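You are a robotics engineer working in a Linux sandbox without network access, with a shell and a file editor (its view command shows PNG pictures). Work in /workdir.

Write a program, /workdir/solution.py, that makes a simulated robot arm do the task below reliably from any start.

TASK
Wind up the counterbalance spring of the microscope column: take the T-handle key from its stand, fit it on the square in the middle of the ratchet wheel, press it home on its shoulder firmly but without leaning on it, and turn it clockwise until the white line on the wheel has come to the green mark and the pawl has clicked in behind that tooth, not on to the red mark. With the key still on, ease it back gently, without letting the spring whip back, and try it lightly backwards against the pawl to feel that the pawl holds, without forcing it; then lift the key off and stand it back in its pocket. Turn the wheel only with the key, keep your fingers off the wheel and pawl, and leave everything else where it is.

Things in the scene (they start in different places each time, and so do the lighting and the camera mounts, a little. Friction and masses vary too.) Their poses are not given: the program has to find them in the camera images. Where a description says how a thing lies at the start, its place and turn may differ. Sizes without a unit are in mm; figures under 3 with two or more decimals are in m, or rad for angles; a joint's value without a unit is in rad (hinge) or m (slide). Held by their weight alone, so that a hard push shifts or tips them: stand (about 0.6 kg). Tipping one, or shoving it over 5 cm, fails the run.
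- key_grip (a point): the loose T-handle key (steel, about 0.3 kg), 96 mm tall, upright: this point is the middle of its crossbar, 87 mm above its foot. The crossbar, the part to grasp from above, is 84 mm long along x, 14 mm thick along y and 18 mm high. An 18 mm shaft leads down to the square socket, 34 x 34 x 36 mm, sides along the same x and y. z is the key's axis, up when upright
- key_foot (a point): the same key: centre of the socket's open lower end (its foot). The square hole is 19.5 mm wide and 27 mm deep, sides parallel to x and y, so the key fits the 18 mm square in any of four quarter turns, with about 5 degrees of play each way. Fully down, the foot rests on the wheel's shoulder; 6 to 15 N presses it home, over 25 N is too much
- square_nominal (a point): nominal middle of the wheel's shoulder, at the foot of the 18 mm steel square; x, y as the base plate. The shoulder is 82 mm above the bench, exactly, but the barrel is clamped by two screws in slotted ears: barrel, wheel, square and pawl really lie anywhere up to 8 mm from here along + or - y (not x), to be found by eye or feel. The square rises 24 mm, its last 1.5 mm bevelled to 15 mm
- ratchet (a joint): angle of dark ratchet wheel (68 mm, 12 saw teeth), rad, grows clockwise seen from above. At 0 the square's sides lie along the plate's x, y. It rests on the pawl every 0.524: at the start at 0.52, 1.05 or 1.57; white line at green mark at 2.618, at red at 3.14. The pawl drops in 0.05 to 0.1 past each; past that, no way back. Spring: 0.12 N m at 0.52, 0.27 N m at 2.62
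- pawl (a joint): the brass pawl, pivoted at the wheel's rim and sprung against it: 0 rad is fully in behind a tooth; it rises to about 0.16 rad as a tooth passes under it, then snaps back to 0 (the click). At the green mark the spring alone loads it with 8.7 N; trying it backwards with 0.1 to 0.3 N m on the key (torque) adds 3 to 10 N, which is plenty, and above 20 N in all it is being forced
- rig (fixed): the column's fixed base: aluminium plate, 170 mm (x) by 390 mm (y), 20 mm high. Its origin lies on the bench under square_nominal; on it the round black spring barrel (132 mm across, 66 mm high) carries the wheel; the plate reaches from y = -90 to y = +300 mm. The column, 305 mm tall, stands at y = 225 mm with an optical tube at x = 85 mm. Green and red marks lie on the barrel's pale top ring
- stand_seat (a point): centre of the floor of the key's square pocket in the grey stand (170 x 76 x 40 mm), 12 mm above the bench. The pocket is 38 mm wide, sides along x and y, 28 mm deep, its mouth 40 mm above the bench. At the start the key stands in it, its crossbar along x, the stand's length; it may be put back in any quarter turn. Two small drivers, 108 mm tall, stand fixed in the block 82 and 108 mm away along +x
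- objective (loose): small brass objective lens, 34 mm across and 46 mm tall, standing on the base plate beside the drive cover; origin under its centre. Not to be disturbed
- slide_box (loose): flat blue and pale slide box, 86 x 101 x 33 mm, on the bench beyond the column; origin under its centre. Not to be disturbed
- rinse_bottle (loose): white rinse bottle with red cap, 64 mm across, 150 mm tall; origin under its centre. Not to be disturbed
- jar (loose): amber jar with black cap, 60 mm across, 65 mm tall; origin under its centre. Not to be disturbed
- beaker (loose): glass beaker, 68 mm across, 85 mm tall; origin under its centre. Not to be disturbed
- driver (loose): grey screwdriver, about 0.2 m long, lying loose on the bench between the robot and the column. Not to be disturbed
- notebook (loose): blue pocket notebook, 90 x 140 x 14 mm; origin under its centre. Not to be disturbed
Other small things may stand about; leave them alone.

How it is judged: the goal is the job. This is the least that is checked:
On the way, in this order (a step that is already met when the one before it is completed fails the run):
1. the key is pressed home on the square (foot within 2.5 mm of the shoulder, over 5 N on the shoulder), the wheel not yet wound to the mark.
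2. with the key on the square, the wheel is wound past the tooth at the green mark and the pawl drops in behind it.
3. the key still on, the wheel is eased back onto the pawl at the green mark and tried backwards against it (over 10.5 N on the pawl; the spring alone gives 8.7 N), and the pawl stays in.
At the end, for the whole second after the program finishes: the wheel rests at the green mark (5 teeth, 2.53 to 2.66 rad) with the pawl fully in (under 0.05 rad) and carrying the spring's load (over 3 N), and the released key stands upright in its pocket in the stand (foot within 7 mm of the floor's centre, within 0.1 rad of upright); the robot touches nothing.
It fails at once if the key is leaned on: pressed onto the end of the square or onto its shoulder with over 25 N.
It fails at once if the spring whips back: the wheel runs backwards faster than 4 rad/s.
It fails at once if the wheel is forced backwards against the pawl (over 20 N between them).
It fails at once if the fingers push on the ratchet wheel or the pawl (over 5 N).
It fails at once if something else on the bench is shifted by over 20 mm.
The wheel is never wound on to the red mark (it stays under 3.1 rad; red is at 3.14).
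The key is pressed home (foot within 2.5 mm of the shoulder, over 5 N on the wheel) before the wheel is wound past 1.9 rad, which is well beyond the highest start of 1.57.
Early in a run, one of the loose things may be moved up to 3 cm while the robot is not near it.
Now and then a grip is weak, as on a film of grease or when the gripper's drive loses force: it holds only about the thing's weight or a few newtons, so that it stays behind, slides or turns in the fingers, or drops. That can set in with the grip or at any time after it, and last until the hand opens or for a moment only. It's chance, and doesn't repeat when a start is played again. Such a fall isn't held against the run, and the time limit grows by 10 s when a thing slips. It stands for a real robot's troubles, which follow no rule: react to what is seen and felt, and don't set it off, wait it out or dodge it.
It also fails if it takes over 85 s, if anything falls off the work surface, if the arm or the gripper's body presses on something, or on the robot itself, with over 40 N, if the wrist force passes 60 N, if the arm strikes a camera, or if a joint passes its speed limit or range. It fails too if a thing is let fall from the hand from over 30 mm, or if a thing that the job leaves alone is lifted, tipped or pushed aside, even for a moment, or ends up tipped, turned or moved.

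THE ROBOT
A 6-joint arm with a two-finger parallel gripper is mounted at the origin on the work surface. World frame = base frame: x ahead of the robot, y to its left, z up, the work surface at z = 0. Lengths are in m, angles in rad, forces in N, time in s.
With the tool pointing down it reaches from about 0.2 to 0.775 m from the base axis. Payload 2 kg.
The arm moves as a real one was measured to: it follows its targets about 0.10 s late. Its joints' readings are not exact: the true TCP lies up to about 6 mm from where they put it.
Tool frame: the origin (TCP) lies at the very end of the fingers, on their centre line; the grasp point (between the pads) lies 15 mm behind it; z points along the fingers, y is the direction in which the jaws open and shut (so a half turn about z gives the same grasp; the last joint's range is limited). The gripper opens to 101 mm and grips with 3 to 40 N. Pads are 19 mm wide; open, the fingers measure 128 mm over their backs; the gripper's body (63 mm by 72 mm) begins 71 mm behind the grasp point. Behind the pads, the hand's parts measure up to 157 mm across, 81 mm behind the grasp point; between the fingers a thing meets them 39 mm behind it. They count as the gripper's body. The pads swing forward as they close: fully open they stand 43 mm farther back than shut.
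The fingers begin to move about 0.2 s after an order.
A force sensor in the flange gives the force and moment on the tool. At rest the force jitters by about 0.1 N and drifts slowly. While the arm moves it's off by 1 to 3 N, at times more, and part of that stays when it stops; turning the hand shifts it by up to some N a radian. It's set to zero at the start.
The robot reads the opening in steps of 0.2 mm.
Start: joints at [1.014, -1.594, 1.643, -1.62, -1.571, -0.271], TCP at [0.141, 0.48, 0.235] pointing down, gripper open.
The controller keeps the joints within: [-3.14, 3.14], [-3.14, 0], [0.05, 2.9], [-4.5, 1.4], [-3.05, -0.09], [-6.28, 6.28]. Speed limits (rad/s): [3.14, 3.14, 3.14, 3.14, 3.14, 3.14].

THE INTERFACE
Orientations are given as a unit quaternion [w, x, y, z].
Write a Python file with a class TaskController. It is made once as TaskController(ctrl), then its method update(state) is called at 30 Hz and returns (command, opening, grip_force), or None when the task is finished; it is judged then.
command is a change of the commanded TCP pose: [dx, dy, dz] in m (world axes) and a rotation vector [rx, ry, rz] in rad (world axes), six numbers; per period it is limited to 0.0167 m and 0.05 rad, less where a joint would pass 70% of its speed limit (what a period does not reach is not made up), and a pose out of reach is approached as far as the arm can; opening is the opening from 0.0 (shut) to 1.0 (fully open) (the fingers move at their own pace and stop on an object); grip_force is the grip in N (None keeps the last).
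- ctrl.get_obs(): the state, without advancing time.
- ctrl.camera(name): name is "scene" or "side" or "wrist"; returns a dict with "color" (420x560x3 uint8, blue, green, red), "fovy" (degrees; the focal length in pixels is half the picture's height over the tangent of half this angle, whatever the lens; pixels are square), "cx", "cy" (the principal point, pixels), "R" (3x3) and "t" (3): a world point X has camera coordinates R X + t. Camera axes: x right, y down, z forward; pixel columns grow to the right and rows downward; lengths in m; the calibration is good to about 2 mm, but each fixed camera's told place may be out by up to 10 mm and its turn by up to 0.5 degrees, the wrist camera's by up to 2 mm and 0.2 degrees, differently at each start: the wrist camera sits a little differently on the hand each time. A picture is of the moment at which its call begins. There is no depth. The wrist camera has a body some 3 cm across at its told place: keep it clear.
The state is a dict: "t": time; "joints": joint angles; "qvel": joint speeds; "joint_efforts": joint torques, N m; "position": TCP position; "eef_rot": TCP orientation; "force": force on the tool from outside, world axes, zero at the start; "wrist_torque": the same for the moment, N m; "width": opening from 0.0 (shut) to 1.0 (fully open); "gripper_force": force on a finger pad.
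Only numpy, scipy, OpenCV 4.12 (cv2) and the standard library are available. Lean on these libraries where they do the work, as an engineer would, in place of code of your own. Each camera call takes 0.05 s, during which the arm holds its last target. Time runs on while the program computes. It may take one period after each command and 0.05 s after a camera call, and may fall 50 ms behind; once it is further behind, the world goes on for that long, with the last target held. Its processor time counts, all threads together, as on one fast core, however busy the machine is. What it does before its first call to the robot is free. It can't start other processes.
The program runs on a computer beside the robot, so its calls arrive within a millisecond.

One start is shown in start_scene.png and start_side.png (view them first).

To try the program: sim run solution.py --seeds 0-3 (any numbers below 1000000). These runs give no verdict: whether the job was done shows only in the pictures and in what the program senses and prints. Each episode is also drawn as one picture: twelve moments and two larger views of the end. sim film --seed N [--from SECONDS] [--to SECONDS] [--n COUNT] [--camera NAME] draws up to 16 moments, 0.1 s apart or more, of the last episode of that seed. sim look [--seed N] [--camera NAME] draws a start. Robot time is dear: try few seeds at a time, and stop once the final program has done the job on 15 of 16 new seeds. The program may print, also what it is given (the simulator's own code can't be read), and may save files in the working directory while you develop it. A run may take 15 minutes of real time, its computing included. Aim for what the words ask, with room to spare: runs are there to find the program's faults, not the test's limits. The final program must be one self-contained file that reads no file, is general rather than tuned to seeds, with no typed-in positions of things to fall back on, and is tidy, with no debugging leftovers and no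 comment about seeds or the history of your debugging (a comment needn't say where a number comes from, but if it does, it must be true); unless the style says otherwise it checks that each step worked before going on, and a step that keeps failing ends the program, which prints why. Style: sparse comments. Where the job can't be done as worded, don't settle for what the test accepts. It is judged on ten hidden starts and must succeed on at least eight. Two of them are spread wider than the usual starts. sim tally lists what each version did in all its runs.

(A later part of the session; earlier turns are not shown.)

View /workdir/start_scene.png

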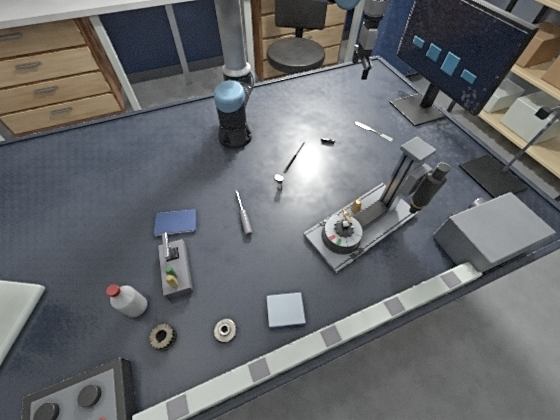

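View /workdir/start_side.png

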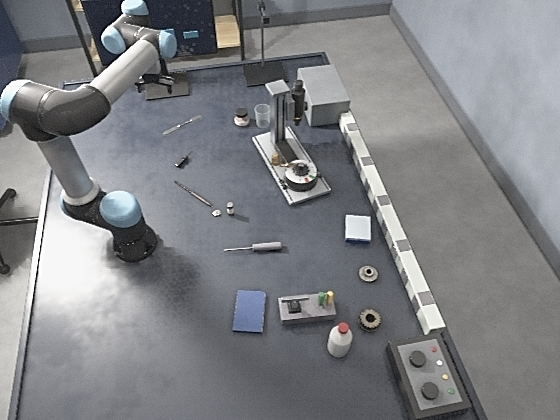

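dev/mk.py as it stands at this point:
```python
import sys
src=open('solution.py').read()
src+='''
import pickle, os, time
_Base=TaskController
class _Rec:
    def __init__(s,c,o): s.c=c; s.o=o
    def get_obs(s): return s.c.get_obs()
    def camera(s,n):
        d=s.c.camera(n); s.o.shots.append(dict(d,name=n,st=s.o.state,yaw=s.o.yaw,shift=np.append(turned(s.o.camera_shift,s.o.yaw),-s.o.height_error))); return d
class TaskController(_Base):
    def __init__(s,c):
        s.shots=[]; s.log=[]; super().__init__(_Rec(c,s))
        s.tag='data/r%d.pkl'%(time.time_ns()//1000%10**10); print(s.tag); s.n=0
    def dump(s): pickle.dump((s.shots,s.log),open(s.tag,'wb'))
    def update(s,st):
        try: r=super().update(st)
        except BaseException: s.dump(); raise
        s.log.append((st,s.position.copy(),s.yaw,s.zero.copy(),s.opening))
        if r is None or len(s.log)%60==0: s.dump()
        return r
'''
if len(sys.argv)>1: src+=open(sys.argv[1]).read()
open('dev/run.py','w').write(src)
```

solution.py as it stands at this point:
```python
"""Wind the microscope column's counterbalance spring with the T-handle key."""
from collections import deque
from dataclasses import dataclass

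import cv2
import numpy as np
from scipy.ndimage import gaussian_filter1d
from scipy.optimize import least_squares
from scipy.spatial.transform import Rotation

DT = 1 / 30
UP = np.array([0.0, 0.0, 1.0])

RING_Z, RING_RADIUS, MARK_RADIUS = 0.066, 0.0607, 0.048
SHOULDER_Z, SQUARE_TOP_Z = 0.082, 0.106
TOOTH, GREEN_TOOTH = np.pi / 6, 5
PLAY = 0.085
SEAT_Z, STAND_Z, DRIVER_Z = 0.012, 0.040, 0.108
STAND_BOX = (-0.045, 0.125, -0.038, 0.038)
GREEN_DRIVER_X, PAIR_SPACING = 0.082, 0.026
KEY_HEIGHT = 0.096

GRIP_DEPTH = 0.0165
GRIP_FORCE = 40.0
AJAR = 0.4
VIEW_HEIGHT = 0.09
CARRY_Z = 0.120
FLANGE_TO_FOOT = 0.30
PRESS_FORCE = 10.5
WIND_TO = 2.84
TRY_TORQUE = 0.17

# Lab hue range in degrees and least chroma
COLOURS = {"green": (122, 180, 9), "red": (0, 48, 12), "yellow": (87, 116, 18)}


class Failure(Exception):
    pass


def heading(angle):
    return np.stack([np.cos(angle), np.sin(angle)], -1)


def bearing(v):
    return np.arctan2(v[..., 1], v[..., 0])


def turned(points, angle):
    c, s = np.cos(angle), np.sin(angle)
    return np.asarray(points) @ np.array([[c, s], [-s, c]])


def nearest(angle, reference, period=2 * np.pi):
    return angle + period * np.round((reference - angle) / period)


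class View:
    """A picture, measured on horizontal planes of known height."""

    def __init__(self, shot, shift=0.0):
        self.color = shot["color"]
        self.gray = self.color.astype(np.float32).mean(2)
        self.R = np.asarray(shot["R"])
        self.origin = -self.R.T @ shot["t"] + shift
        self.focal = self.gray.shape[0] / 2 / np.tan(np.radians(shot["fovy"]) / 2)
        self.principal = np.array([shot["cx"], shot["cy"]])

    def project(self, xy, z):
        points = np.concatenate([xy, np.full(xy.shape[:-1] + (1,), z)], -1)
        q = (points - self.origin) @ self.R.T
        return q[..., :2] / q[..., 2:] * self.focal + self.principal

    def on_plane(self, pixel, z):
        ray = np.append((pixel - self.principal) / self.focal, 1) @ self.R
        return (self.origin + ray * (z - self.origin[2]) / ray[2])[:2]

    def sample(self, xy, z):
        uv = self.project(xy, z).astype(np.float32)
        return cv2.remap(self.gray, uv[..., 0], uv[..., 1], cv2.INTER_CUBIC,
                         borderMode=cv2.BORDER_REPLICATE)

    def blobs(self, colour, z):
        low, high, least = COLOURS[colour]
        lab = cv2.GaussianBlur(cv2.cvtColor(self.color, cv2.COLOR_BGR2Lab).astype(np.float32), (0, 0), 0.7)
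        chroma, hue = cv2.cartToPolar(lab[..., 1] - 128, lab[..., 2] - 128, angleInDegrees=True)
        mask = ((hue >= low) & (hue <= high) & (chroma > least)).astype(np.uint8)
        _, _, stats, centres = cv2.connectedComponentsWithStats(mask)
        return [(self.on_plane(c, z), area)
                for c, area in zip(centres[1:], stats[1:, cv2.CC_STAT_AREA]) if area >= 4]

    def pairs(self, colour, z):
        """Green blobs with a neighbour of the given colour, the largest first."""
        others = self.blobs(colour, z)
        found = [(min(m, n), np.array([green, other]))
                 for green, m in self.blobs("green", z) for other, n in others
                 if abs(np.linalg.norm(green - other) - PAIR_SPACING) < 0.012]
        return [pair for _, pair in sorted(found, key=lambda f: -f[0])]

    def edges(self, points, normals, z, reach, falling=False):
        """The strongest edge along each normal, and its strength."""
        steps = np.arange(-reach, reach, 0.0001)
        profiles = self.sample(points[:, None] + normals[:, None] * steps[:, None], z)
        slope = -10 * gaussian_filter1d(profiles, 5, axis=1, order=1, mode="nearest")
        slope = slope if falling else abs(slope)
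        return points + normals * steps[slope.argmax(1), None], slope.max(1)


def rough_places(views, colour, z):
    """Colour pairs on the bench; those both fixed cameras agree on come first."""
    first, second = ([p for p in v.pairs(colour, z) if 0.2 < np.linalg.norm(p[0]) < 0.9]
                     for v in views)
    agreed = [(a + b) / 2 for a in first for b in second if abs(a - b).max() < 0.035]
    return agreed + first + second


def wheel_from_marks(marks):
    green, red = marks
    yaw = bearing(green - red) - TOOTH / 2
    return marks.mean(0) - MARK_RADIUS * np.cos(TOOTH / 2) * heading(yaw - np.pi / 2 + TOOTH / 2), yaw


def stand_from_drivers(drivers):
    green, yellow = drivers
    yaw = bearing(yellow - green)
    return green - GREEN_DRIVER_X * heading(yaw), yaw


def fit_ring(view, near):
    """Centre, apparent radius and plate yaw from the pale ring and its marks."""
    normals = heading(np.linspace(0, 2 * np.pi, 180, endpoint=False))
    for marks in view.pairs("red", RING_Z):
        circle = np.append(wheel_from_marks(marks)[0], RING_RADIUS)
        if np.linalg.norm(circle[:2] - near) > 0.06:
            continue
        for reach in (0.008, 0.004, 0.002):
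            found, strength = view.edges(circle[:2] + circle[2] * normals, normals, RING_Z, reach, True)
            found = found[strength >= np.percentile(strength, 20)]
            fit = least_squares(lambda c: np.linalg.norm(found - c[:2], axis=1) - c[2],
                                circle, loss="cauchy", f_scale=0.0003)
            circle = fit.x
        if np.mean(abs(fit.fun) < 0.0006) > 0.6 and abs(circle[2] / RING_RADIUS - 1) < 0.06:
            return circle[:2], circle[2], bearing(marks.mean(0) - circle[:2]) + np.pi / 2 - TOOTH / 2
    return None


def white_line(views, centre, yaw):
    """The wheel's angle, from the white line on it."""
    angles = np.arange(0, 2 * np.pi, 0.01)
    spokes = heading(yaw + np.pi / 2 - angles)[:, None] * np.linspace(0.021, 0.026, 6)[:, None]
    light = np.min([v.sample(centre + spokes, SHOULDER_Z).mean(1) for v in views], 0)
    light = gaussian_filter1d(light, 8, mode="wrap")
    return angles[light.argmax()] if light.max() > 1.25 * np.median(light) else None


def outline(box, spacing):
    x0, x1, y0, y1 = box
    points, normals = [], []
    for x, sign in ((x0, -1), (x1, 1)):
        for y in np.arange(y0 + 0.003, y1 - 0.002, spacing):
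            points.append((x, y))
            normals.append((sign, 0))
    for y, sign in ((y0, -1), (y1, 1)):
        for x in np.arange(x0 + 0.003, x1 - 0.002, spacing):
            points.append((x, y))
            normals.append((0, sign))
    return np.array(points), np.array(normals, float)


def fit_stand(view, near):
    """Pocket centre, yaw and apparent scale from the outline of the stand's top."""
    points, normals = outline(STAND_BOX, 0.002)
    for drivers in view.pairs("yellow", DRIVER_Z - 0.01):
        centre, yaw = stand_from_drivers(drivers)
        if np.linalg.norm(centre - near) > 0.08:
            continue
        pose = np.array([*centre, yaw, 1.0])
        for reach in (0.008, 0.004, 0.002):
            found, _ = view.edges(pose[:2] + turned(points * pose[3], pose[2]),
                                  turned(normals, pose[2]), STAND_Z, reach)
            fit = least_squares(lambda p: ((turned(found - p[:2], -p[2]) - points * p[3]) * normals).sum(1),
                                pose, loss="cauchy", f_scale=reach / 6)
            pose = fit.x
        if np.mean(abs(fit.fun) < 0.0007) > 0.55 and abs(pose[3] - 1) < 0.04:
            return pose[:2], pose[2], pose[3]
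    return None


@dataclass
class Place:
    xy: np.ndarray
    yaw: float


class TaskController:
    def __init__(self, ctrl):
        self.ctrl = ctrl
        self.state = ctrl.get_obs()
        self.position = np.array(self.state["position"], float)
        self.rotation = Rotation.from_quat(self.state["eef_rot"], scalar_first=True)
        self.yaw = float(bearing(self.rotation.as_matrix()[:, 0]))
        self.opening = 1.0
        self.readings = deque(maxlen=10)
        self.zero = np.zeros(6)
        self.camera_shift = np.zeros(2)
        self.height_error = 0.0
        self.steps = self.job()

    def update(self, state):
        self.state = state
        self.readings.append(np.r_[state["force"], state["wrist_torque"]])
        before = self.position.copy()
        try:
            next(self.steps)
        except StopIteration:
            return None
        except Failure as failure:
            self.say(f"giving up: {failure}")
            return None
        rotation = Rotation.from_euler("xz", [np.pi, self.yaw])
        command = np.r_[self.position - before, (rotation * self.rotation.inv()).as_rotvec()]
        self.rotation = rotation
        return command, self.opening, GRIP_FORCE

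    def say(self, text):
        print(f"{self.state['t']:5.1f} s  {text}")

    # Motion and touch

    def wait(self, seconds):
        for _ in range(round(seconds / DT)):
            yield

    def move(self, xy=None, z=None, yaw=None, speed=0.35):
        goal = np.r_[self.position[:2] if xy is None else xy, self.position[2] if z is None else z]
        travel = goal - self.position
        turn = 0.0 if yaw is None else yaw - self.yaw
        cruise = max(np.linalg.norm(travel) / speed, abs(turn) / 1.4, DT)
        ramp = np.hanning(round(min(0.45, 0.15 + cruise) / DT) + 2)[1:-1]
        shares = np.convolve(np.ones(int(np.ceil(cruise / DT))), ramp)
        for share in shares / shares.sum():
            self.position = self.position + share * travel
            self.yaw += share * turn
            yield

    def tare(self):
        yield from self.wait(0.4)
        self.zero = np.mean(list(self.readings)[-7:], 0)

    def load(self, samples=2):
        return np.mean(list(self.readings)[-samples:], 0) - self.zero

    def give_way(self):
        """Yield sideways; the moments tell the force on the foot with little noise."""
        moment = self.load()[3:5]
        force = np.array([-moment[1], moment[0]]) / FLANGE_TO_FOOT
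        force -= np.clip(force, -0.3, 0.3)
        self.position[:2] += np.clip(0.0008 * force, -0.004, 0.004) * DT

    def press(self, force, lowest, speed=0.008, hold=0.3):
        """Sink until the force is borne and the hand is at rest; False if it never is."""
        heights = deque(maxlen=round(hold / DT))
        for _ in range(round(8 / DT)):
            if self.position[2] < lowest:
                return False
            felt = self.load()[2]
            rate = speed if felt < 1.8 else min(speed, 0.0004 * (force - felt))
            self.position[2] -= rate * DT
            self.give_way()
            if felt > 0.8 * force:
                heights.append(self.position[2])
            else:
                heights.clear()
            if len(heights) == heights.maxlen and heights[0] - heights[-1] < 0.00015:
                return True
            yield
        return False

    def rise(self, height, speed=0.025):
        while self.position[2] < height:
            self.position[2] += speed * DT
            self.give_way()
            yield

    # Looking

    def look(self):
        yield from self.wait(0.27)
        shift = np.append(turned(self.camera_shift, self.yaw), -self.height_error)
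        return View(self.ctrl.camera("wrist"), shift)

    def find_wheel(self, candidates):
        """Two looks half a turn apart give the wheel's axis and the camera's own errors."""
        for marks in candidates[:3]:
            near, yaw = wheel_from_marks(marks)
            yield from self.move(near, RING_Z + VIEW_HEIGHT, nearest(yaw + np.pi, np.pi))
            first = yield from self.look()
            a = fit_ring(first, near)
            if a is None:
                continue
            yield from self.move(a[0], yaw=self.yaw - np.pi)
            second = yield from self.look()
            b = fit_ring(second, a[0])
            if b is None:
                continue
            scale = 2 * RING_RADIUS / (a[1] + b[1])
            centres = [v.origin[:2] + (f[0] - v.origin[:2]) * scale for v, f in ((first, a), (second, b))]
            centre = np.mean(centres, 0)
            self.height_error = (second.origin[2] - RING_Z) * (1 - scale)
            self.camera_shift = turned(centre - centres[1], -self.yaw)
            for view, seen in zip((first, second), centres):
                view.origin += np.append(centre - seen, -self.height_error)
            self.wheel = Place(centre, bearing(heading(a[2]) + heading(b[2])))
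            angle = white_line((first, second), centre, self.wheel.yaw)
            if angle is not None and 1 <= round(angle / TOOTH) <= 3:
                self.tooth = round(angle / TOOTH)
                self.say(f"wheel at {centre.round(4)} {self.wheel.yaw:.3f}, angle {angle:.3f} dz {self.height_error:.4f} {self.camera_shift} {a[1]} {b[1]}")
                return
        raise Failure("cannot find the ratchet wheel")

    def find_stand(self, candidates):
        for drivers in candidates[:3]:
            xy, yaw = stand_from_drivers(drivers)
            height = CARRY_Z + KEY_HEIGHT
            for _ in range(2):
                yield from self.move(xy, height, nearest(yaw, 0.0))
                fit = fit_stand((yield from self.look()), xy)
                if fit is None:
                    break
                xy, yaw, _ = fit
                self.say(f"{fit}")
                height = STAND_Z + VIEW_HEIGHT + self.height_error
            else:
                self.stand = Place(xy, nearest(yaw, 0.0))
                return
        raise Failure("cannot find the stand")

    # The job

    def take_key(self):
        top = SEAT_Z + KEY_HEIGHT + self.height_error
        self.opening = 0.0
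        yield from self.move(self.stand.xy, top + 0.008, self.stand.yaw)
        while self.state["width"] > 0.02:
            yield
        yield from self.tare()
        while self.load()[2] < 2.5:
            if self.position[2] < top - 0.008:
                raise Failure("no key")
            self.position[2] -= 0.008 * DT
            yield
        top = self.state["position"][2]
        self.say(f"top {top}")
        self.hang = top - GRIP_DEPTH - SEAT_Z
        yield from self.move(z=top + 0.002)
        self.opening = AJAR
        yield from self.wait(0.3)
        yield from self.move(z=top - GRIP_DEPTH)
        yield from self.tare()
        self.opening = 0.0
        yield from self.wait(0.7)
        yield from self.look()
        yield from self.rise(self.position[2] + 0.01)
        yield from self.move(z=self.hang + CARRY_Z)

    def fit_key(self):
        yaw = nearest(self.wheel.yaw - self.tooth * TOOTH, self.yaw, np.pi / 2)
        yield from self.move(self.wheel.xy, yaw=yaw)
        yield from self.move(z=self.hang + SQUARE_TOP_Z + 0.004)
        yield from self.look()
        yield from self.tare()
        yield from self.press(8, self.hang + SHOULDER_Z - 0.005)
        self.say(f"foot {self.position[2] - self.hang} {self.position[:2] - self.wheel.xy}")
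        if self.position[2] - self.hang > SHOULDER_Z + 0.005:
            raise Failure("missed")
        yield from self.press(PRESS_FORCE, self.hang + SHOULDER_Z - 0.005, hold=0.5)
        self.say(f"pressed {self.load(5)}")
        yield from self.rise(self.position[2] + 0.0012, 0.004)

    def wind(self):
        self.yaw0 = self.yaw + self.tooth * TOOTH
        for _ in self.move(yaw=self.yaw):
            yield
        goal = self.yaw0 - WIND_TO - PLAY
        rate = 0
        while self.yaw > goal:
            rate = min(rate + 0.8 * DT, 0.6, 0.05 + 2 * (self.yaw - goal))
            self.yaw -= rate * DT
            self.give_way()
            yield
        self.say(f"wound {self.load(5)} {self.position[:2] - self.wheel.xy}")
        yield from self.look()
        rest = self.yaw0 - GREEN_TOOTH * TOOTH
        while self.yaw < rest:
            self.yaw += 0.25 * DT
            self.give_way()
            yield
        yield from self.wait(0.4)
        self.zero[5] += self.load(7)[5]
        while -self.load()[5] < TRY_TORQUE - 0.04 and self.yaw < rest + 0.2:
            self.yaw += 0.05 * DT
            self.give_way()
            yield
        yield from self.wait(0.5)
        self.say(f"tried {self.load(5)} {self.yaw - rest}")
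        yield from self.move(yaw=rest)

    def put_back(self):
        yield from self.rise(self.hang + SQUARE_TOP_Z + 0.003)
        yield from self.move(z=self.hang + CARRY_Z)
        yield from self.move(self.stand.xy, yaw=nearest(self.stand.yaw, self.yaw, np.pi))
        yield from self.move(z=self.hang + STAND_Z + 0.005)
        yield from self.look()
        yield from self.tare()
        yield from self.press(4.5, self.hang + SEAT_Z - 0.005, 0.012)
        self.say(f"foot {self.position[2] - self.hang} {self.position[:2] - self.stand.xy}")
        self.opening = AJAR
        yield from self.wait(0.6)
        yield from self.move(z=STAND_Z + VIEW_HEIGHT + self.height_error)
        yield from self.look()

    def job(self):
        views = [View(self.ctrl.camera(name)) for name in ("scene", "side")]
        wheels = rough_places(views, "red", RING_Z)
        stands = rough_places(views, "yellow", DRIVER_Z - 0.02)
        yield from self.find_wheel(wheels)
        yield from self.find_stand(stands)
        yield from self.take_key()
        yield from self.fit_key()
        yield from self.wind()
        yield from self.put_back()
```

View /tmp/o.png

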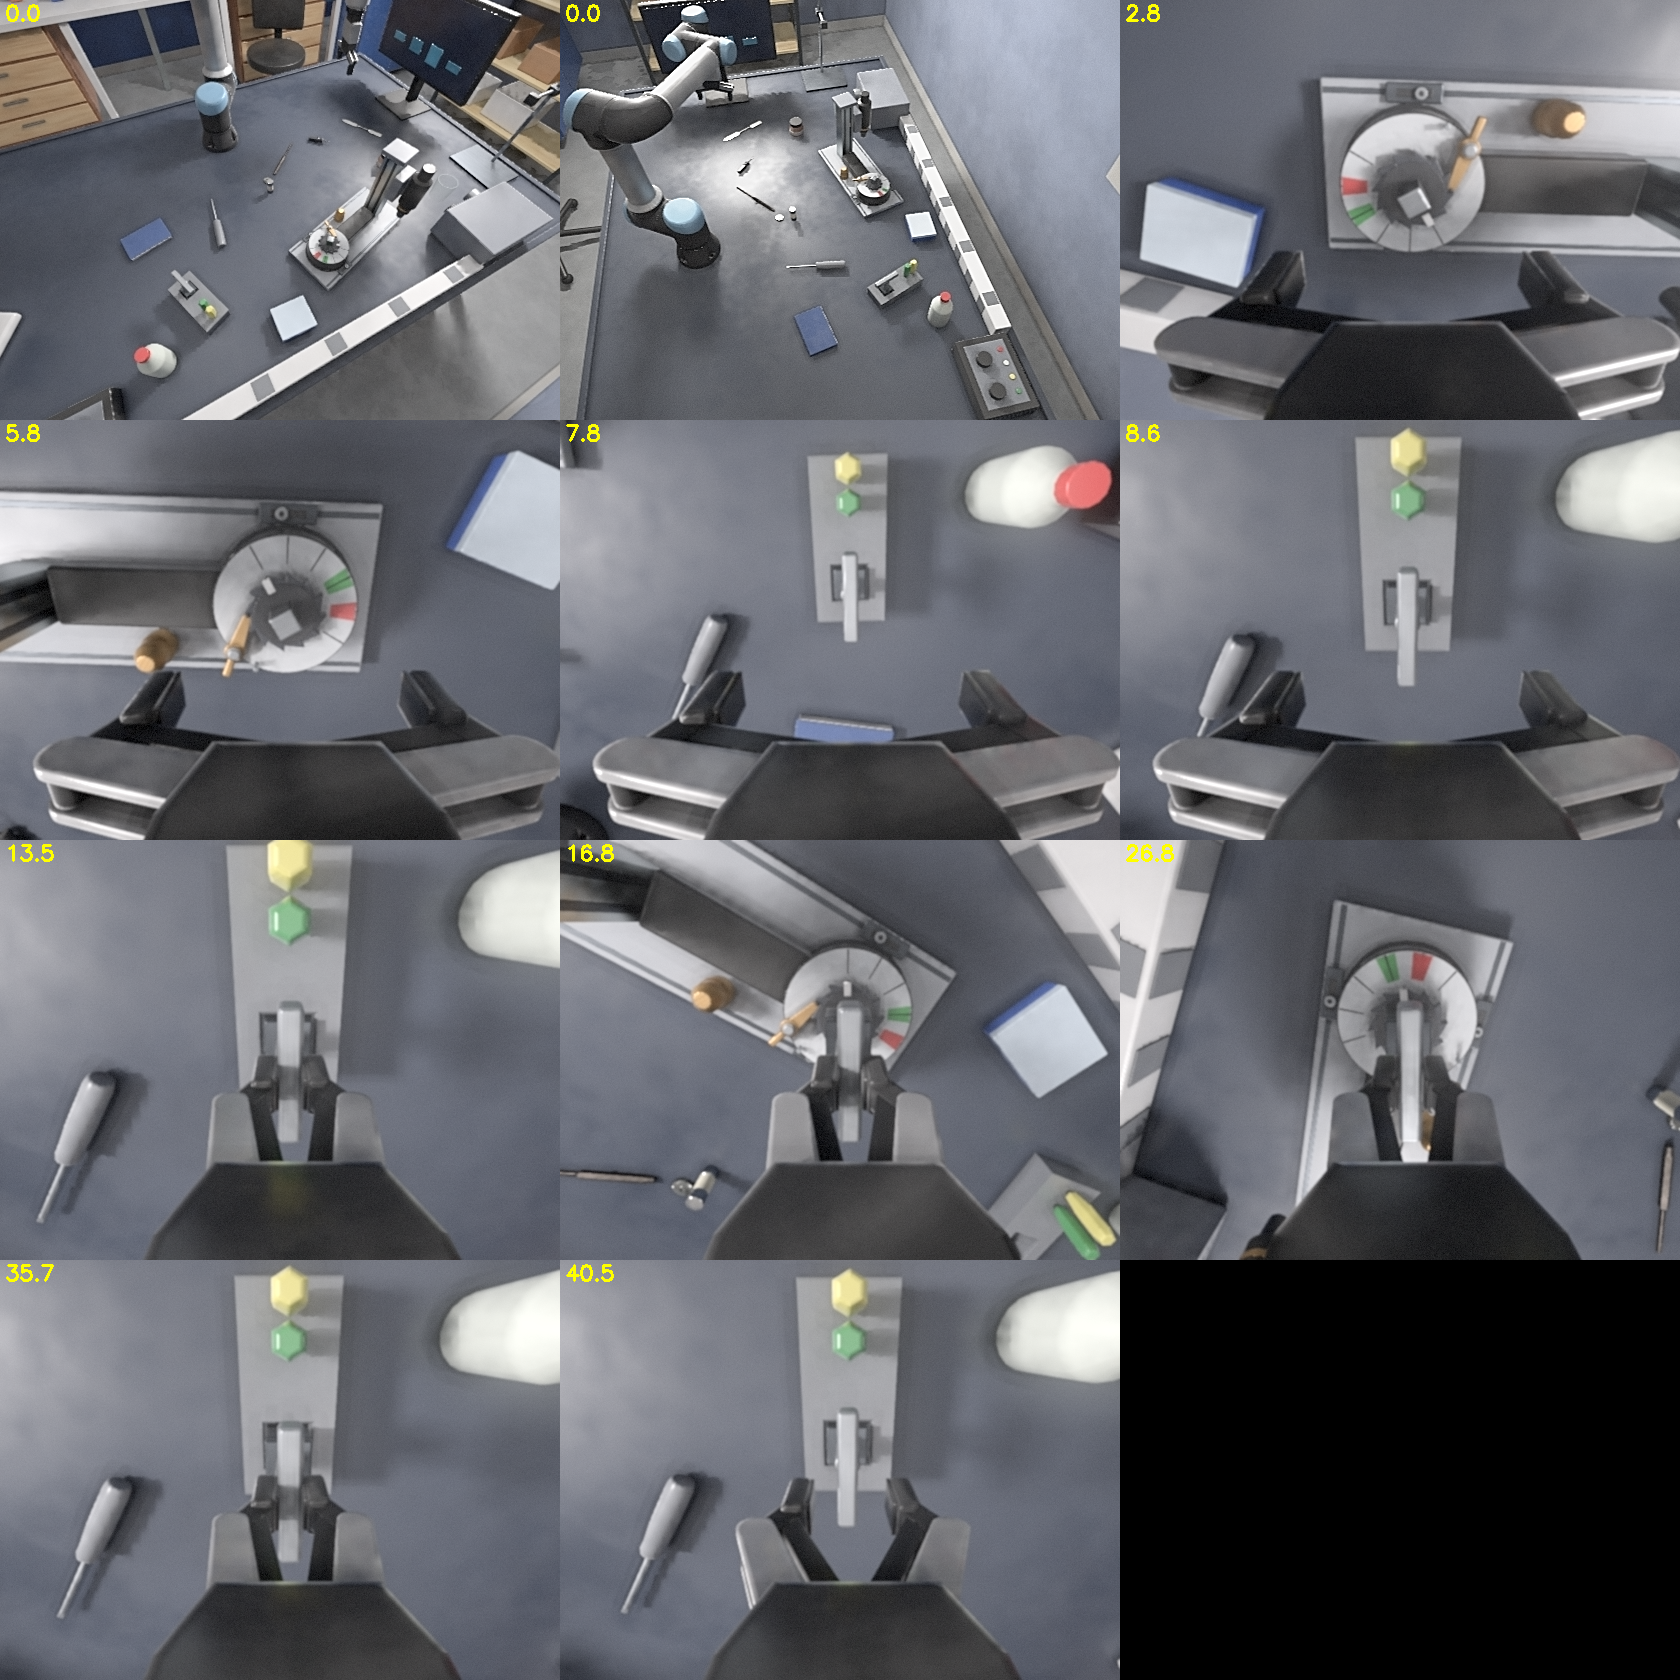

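```bash
cd /workdir; sed -i 's/self.position\[2\] + 0.0012, 0.004/self.position[2] + 0.002, 0.006/; s/^TRY_TORQUE = 0.17/TRY_TORQUE = 0.19/' solution.py; python3 dev/mk.py; sim run dev/run.py --seeds 2-7
```

```text
seed 2: ran (41.17 s, 0.08 s of it while the program computed)
  peaks (forces smoothed over 0.04 s; joint_speed as a share of its limit): {'wrist_N': 10.8, 'joint_speed': 0.61}
  printed:
    data/r7910180942.pkl
      5.8 s  wheel at [0.6298 0.016 ] -0.270, angle 1.030 dz 0.0049 [ 0.00131302 -0.00040034] 0.06190377611665655 0.06181171793479997
      7.5 s  (array([ 0.53595052, -0.28912254]), np.float64(0.002735197866591947), np.float64(1.0069067237185318))
      8.4 s  (array([ 0.53656613, -0.28887683]), np.float64(0.002632463149607238), np.float64(1.0054355781011033))
     11.1 s  top 0.11192966869622614
     20.5 s  foot 0.08175715682028523 [-0.00053449  0.00015148]
     21.2 s  pressed [-4.51426769e-01  8.30023491e-01  1.00692291e+01  1.43775634e-01
      1.75635314e-01 -4.17998387e-03]
     26.0 s  wound [-1.18717922  1.08301918  0.16447677 -0.09140319  0.11366329  0.32733266] [-0.00020455 -0.00061909]
     31.2 s  tried [-0.68121248  0.78591052 -0.80138279 -0.01057551 -0.14804816 -0.18910243] 0.14118223776931793
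     38.6 s  foot 0.012099245306885206 [-0.00043692  0.00048874]
seed 3: ran (40.81 s, 0.09 s of it while the program computed)
  peaks (forces smoothed over 0.04 s; joint_speed as a share of its limit): {'wrist_N': 10.99, 'joint_speed': 0.57}
  printed:
    data/r7910561605.pkl
      5.8 s  wheel at [0.5873 0.0132] 0.027, angle 1.010 dz 0.0057 [-0.0001835  -0.00112524] 0.06211407073984136 0.061940582054730034
      7.4 s  (array([ 0.5662477 , -0.25368776]), np.float64(0.45430795837824306), np.float64(1.0098084305430433))
      8.2 s  (array([ 0.56625742, -0.25351639]), np.float64(0.45397510188530527), np.float64(1.0058467253328802))
     11.0 s  top 0.11202706121122433
     20.2 s  foot 0.08161007240120896 [-0.00059513  0.00010562]
     21.0 s  pressed [-1.41300214e+00  1.15611323e+00  1.00612778e+01  1.40896336e-01
      2.09523942e-01  3.28124652e-03]
     25.7 s  wound [-2.10584827 -1.08447181  0.36265944 -0.10778285  0.03622777  0.31592723] [-0.00019047 -0.00023804]
     30.8 s  tried [-0.79339956 -0.67170143 -0.82412843  0.02614831 -0.13457342 -0.20665419] 0.1345155711026511
     38.2 s  foot 0.012153456606090712 [-0.00055645  0.00043301]
seed 4: ran (40.2 s, 0.08 s of it while the program computed)
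  peaks (forces smoothed over 0.04 s; joint_speed as a share of its limit): {'wrist_N': 11.97, 'joint_speed': 0.59}
  printed:
    data/r7910420640.pkl
      5.3 s  wheel at [0.5586 0.1905] -0.273, angle 1.560 dz 0.0032 [-0.00018327 -0.00118949] 0.06158006437847857 0.06130288549664905
      7.2 s  (array([ 0.50492172, -0.20276396]), np.float64(-0.14832181399815864), np.float64(1.0048736670933711))
      8.2 s  (array([ 0.50525989, -0.20248724]), np.float64(-0.14781171689587463), np.float64(1.0021490936670547))
     10.7 s  top 0.11145659908874969
     20.2 s  foot 0.0820215830371879 [-5.05227643e-04 -7.50375047e-06]
     20.9 s  pressed [-0.12073076  0.67941368 10.14946665 -0.03621204  0.15550379 -0.02273156]
     24.9 s  wound [ 2.71912529 -0.12255816  0.6597231  -0.08468771  0.11516079  0.27904699] [-0.00031513 -0.00061531]
     30.1 s  tried [ 1.94468324e+00  4.08983396e-01 -1.26841240e+00 -1.54944648e-03
     -1.51189512e-01 -1.58445732e-01] 0.1408819907356169
     37.6 s  foot 0.012119112285525063 [-0.00044489  0.00051234]
seed 5: ran (42.33 s, 0.08 s of it while the program computed)
  peaks (forces smoothed over 0.04 s; joint_speed as a share of its limit): {'wrist_N': 9.57, 'joint_speed': 0.51}
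  printed:
    data/r7910423365.pkl
      5.8 s  wheel at [0.7069 0.1142] -0.155, angle 1.020 dz 0.0048 [-0.00145245 -0.00037204] 0.06189747300011097 0.061758823378852294
      8.0 s  (array([ 0.56809043, -0.341914  ]), np.float64(-0.04846576557054278), np.float64(1.00667510339973))
      8.8 s  (array([ 0.5688784 , -0.34173277]), np.float64(-0.04854900201452004), np.float64(1.0025026473911876))
     11.5 s  top 0.11231065591205938
     21.3 s  foot 0.0820541945863022 [-0.00044237  0.        ]
     22.1 s  pressed [ 0.6105038   0.57836546 10.06677201  0.13399623  0.17046611 -0.02202677]
     26.9 s  wound [-0.33641511 -2.06948637 -0.03582401 -0.05550121  0.12428739  0.17633709] [-0.00037875 -0.00053902]
     32.0 s  tried [ 1.1903848  -1.65919263 -1.01083205  0.1490769  -0.11428116 -0.1915308 ] 0.1345155711026511
     39.8 s  foot 0.012021018367955258 [-0.00042674  0.00045282]
seed 6: ran (43.63 s, 0.07 s of it while the program computed)
  peaks (forces smoothed over 0.04 s; joint_speed as a share of its limit): {'wrist_N': 9.56, 'joint_speed': 0.61}
  printed:
    data/r7956495956.pkl
      5.4 s  wheel at [0.5156 0.1174] -0.098, angle 0.500 dz 0.0060 [-0.00010001 -0.00039357] 0.062114872254328435 0.06209040243829341
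      7.9 s  (array([ 0.51380934, -0.46190746]), np.float64(0.2946902170512279), np.float64(1.0098228823509947))
      8.8 s  (array([ 0.51414665, -0.46189066]), np.float64(0.29453322642254204), np.float64(1.0080532931560138))
     11.5 s  top 0.11257851402663584
     21.7 s  foot 0.08076273503851829 [-5.72449788e-04 -5.55111512e-17]
     22.4 s  pressed [-0.71988177  0.18489271 10.2031489   0.03775606  0.24931675 -0.0103016 ]
     28.1 s  wound [-2.06193026 -5.11414175  0.57471477 -0.09707966  0.11609483  0.48805718] [-0.00023873 -0.00086189]
     33.0 s  tried [-0.52354557 -3.85042249 -0.05537422  0.11511662 -0.13396143 -0.19051365] 0.1314805448811407
     41.0 s  foot 0.012031284229074499 [-0.00037918  0.00058062]
seed 7: ran (40.96 s, 0.07 s of it while the program computed)
  peaks (forces smoothed over 0.04 s; joint_speed as a share of its limit): {'wrist_N': 8.76, 'joint_speed': 0.62}
  printed:
    data/r7957099102.pkl
      5.4 s  wheel at [0.4798 0.0955] -0.187, angle 1.570 dz 0.0051 [-4.93661900e-06 -1.53054903e-03] 0.06203242433504634 0.06176131795139305
      7.4 s  (array([ 0.62853828, -0.3260107 ]), np.float64(-0.12424144579567807), np.float64(1.0084839583257905))
      8.3 s  (array([ 0.62922862, -0.32582177]), np.float64(-0.12387215212905733), np.float64(1.008732830777251))
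     10.9 s  top 0.1127123894545091
     20.8 s  foot 0.08032069376897408 [-5.16726277e-04  2.65322060e-06]
     21.5 s  pressed [-7.18334484e-01 -3.78611274e-02  1.01497036e+01  1.04072534e-01
      1.38570544e-01 -6.94680021e-03]
     25.4 s  wound [-2.35664522 -0.34300511  1.71737197 -0.0871692   0.10573561  0.28491105] [-0.00023939 -0.00039206]
     30.6 s  tried [-1.84919832 -0.12408838  0.40400209  0.01237336 -0.11917454 -0.19767489] 0.1408819907356169
     38.4 s  foot 0.011993123220616478 [-0.00042007  0.00044458]
seed 2 drawn, picture: /workdir/pics/film_12_2.png
seed 3 drawn, picture: /workdir/pics/film_12_3.png
seed 4 drawn, picture: /workdir/pics/film_12_4.png
seed 5 drawn, picture: /workdir/pics/film_12_5.png
seed 6 drawn, picture: /workdir/pics/film_12_6.png
seed 7 drawn, picture: /workdir/pics/film_12_7.png
6 run
```

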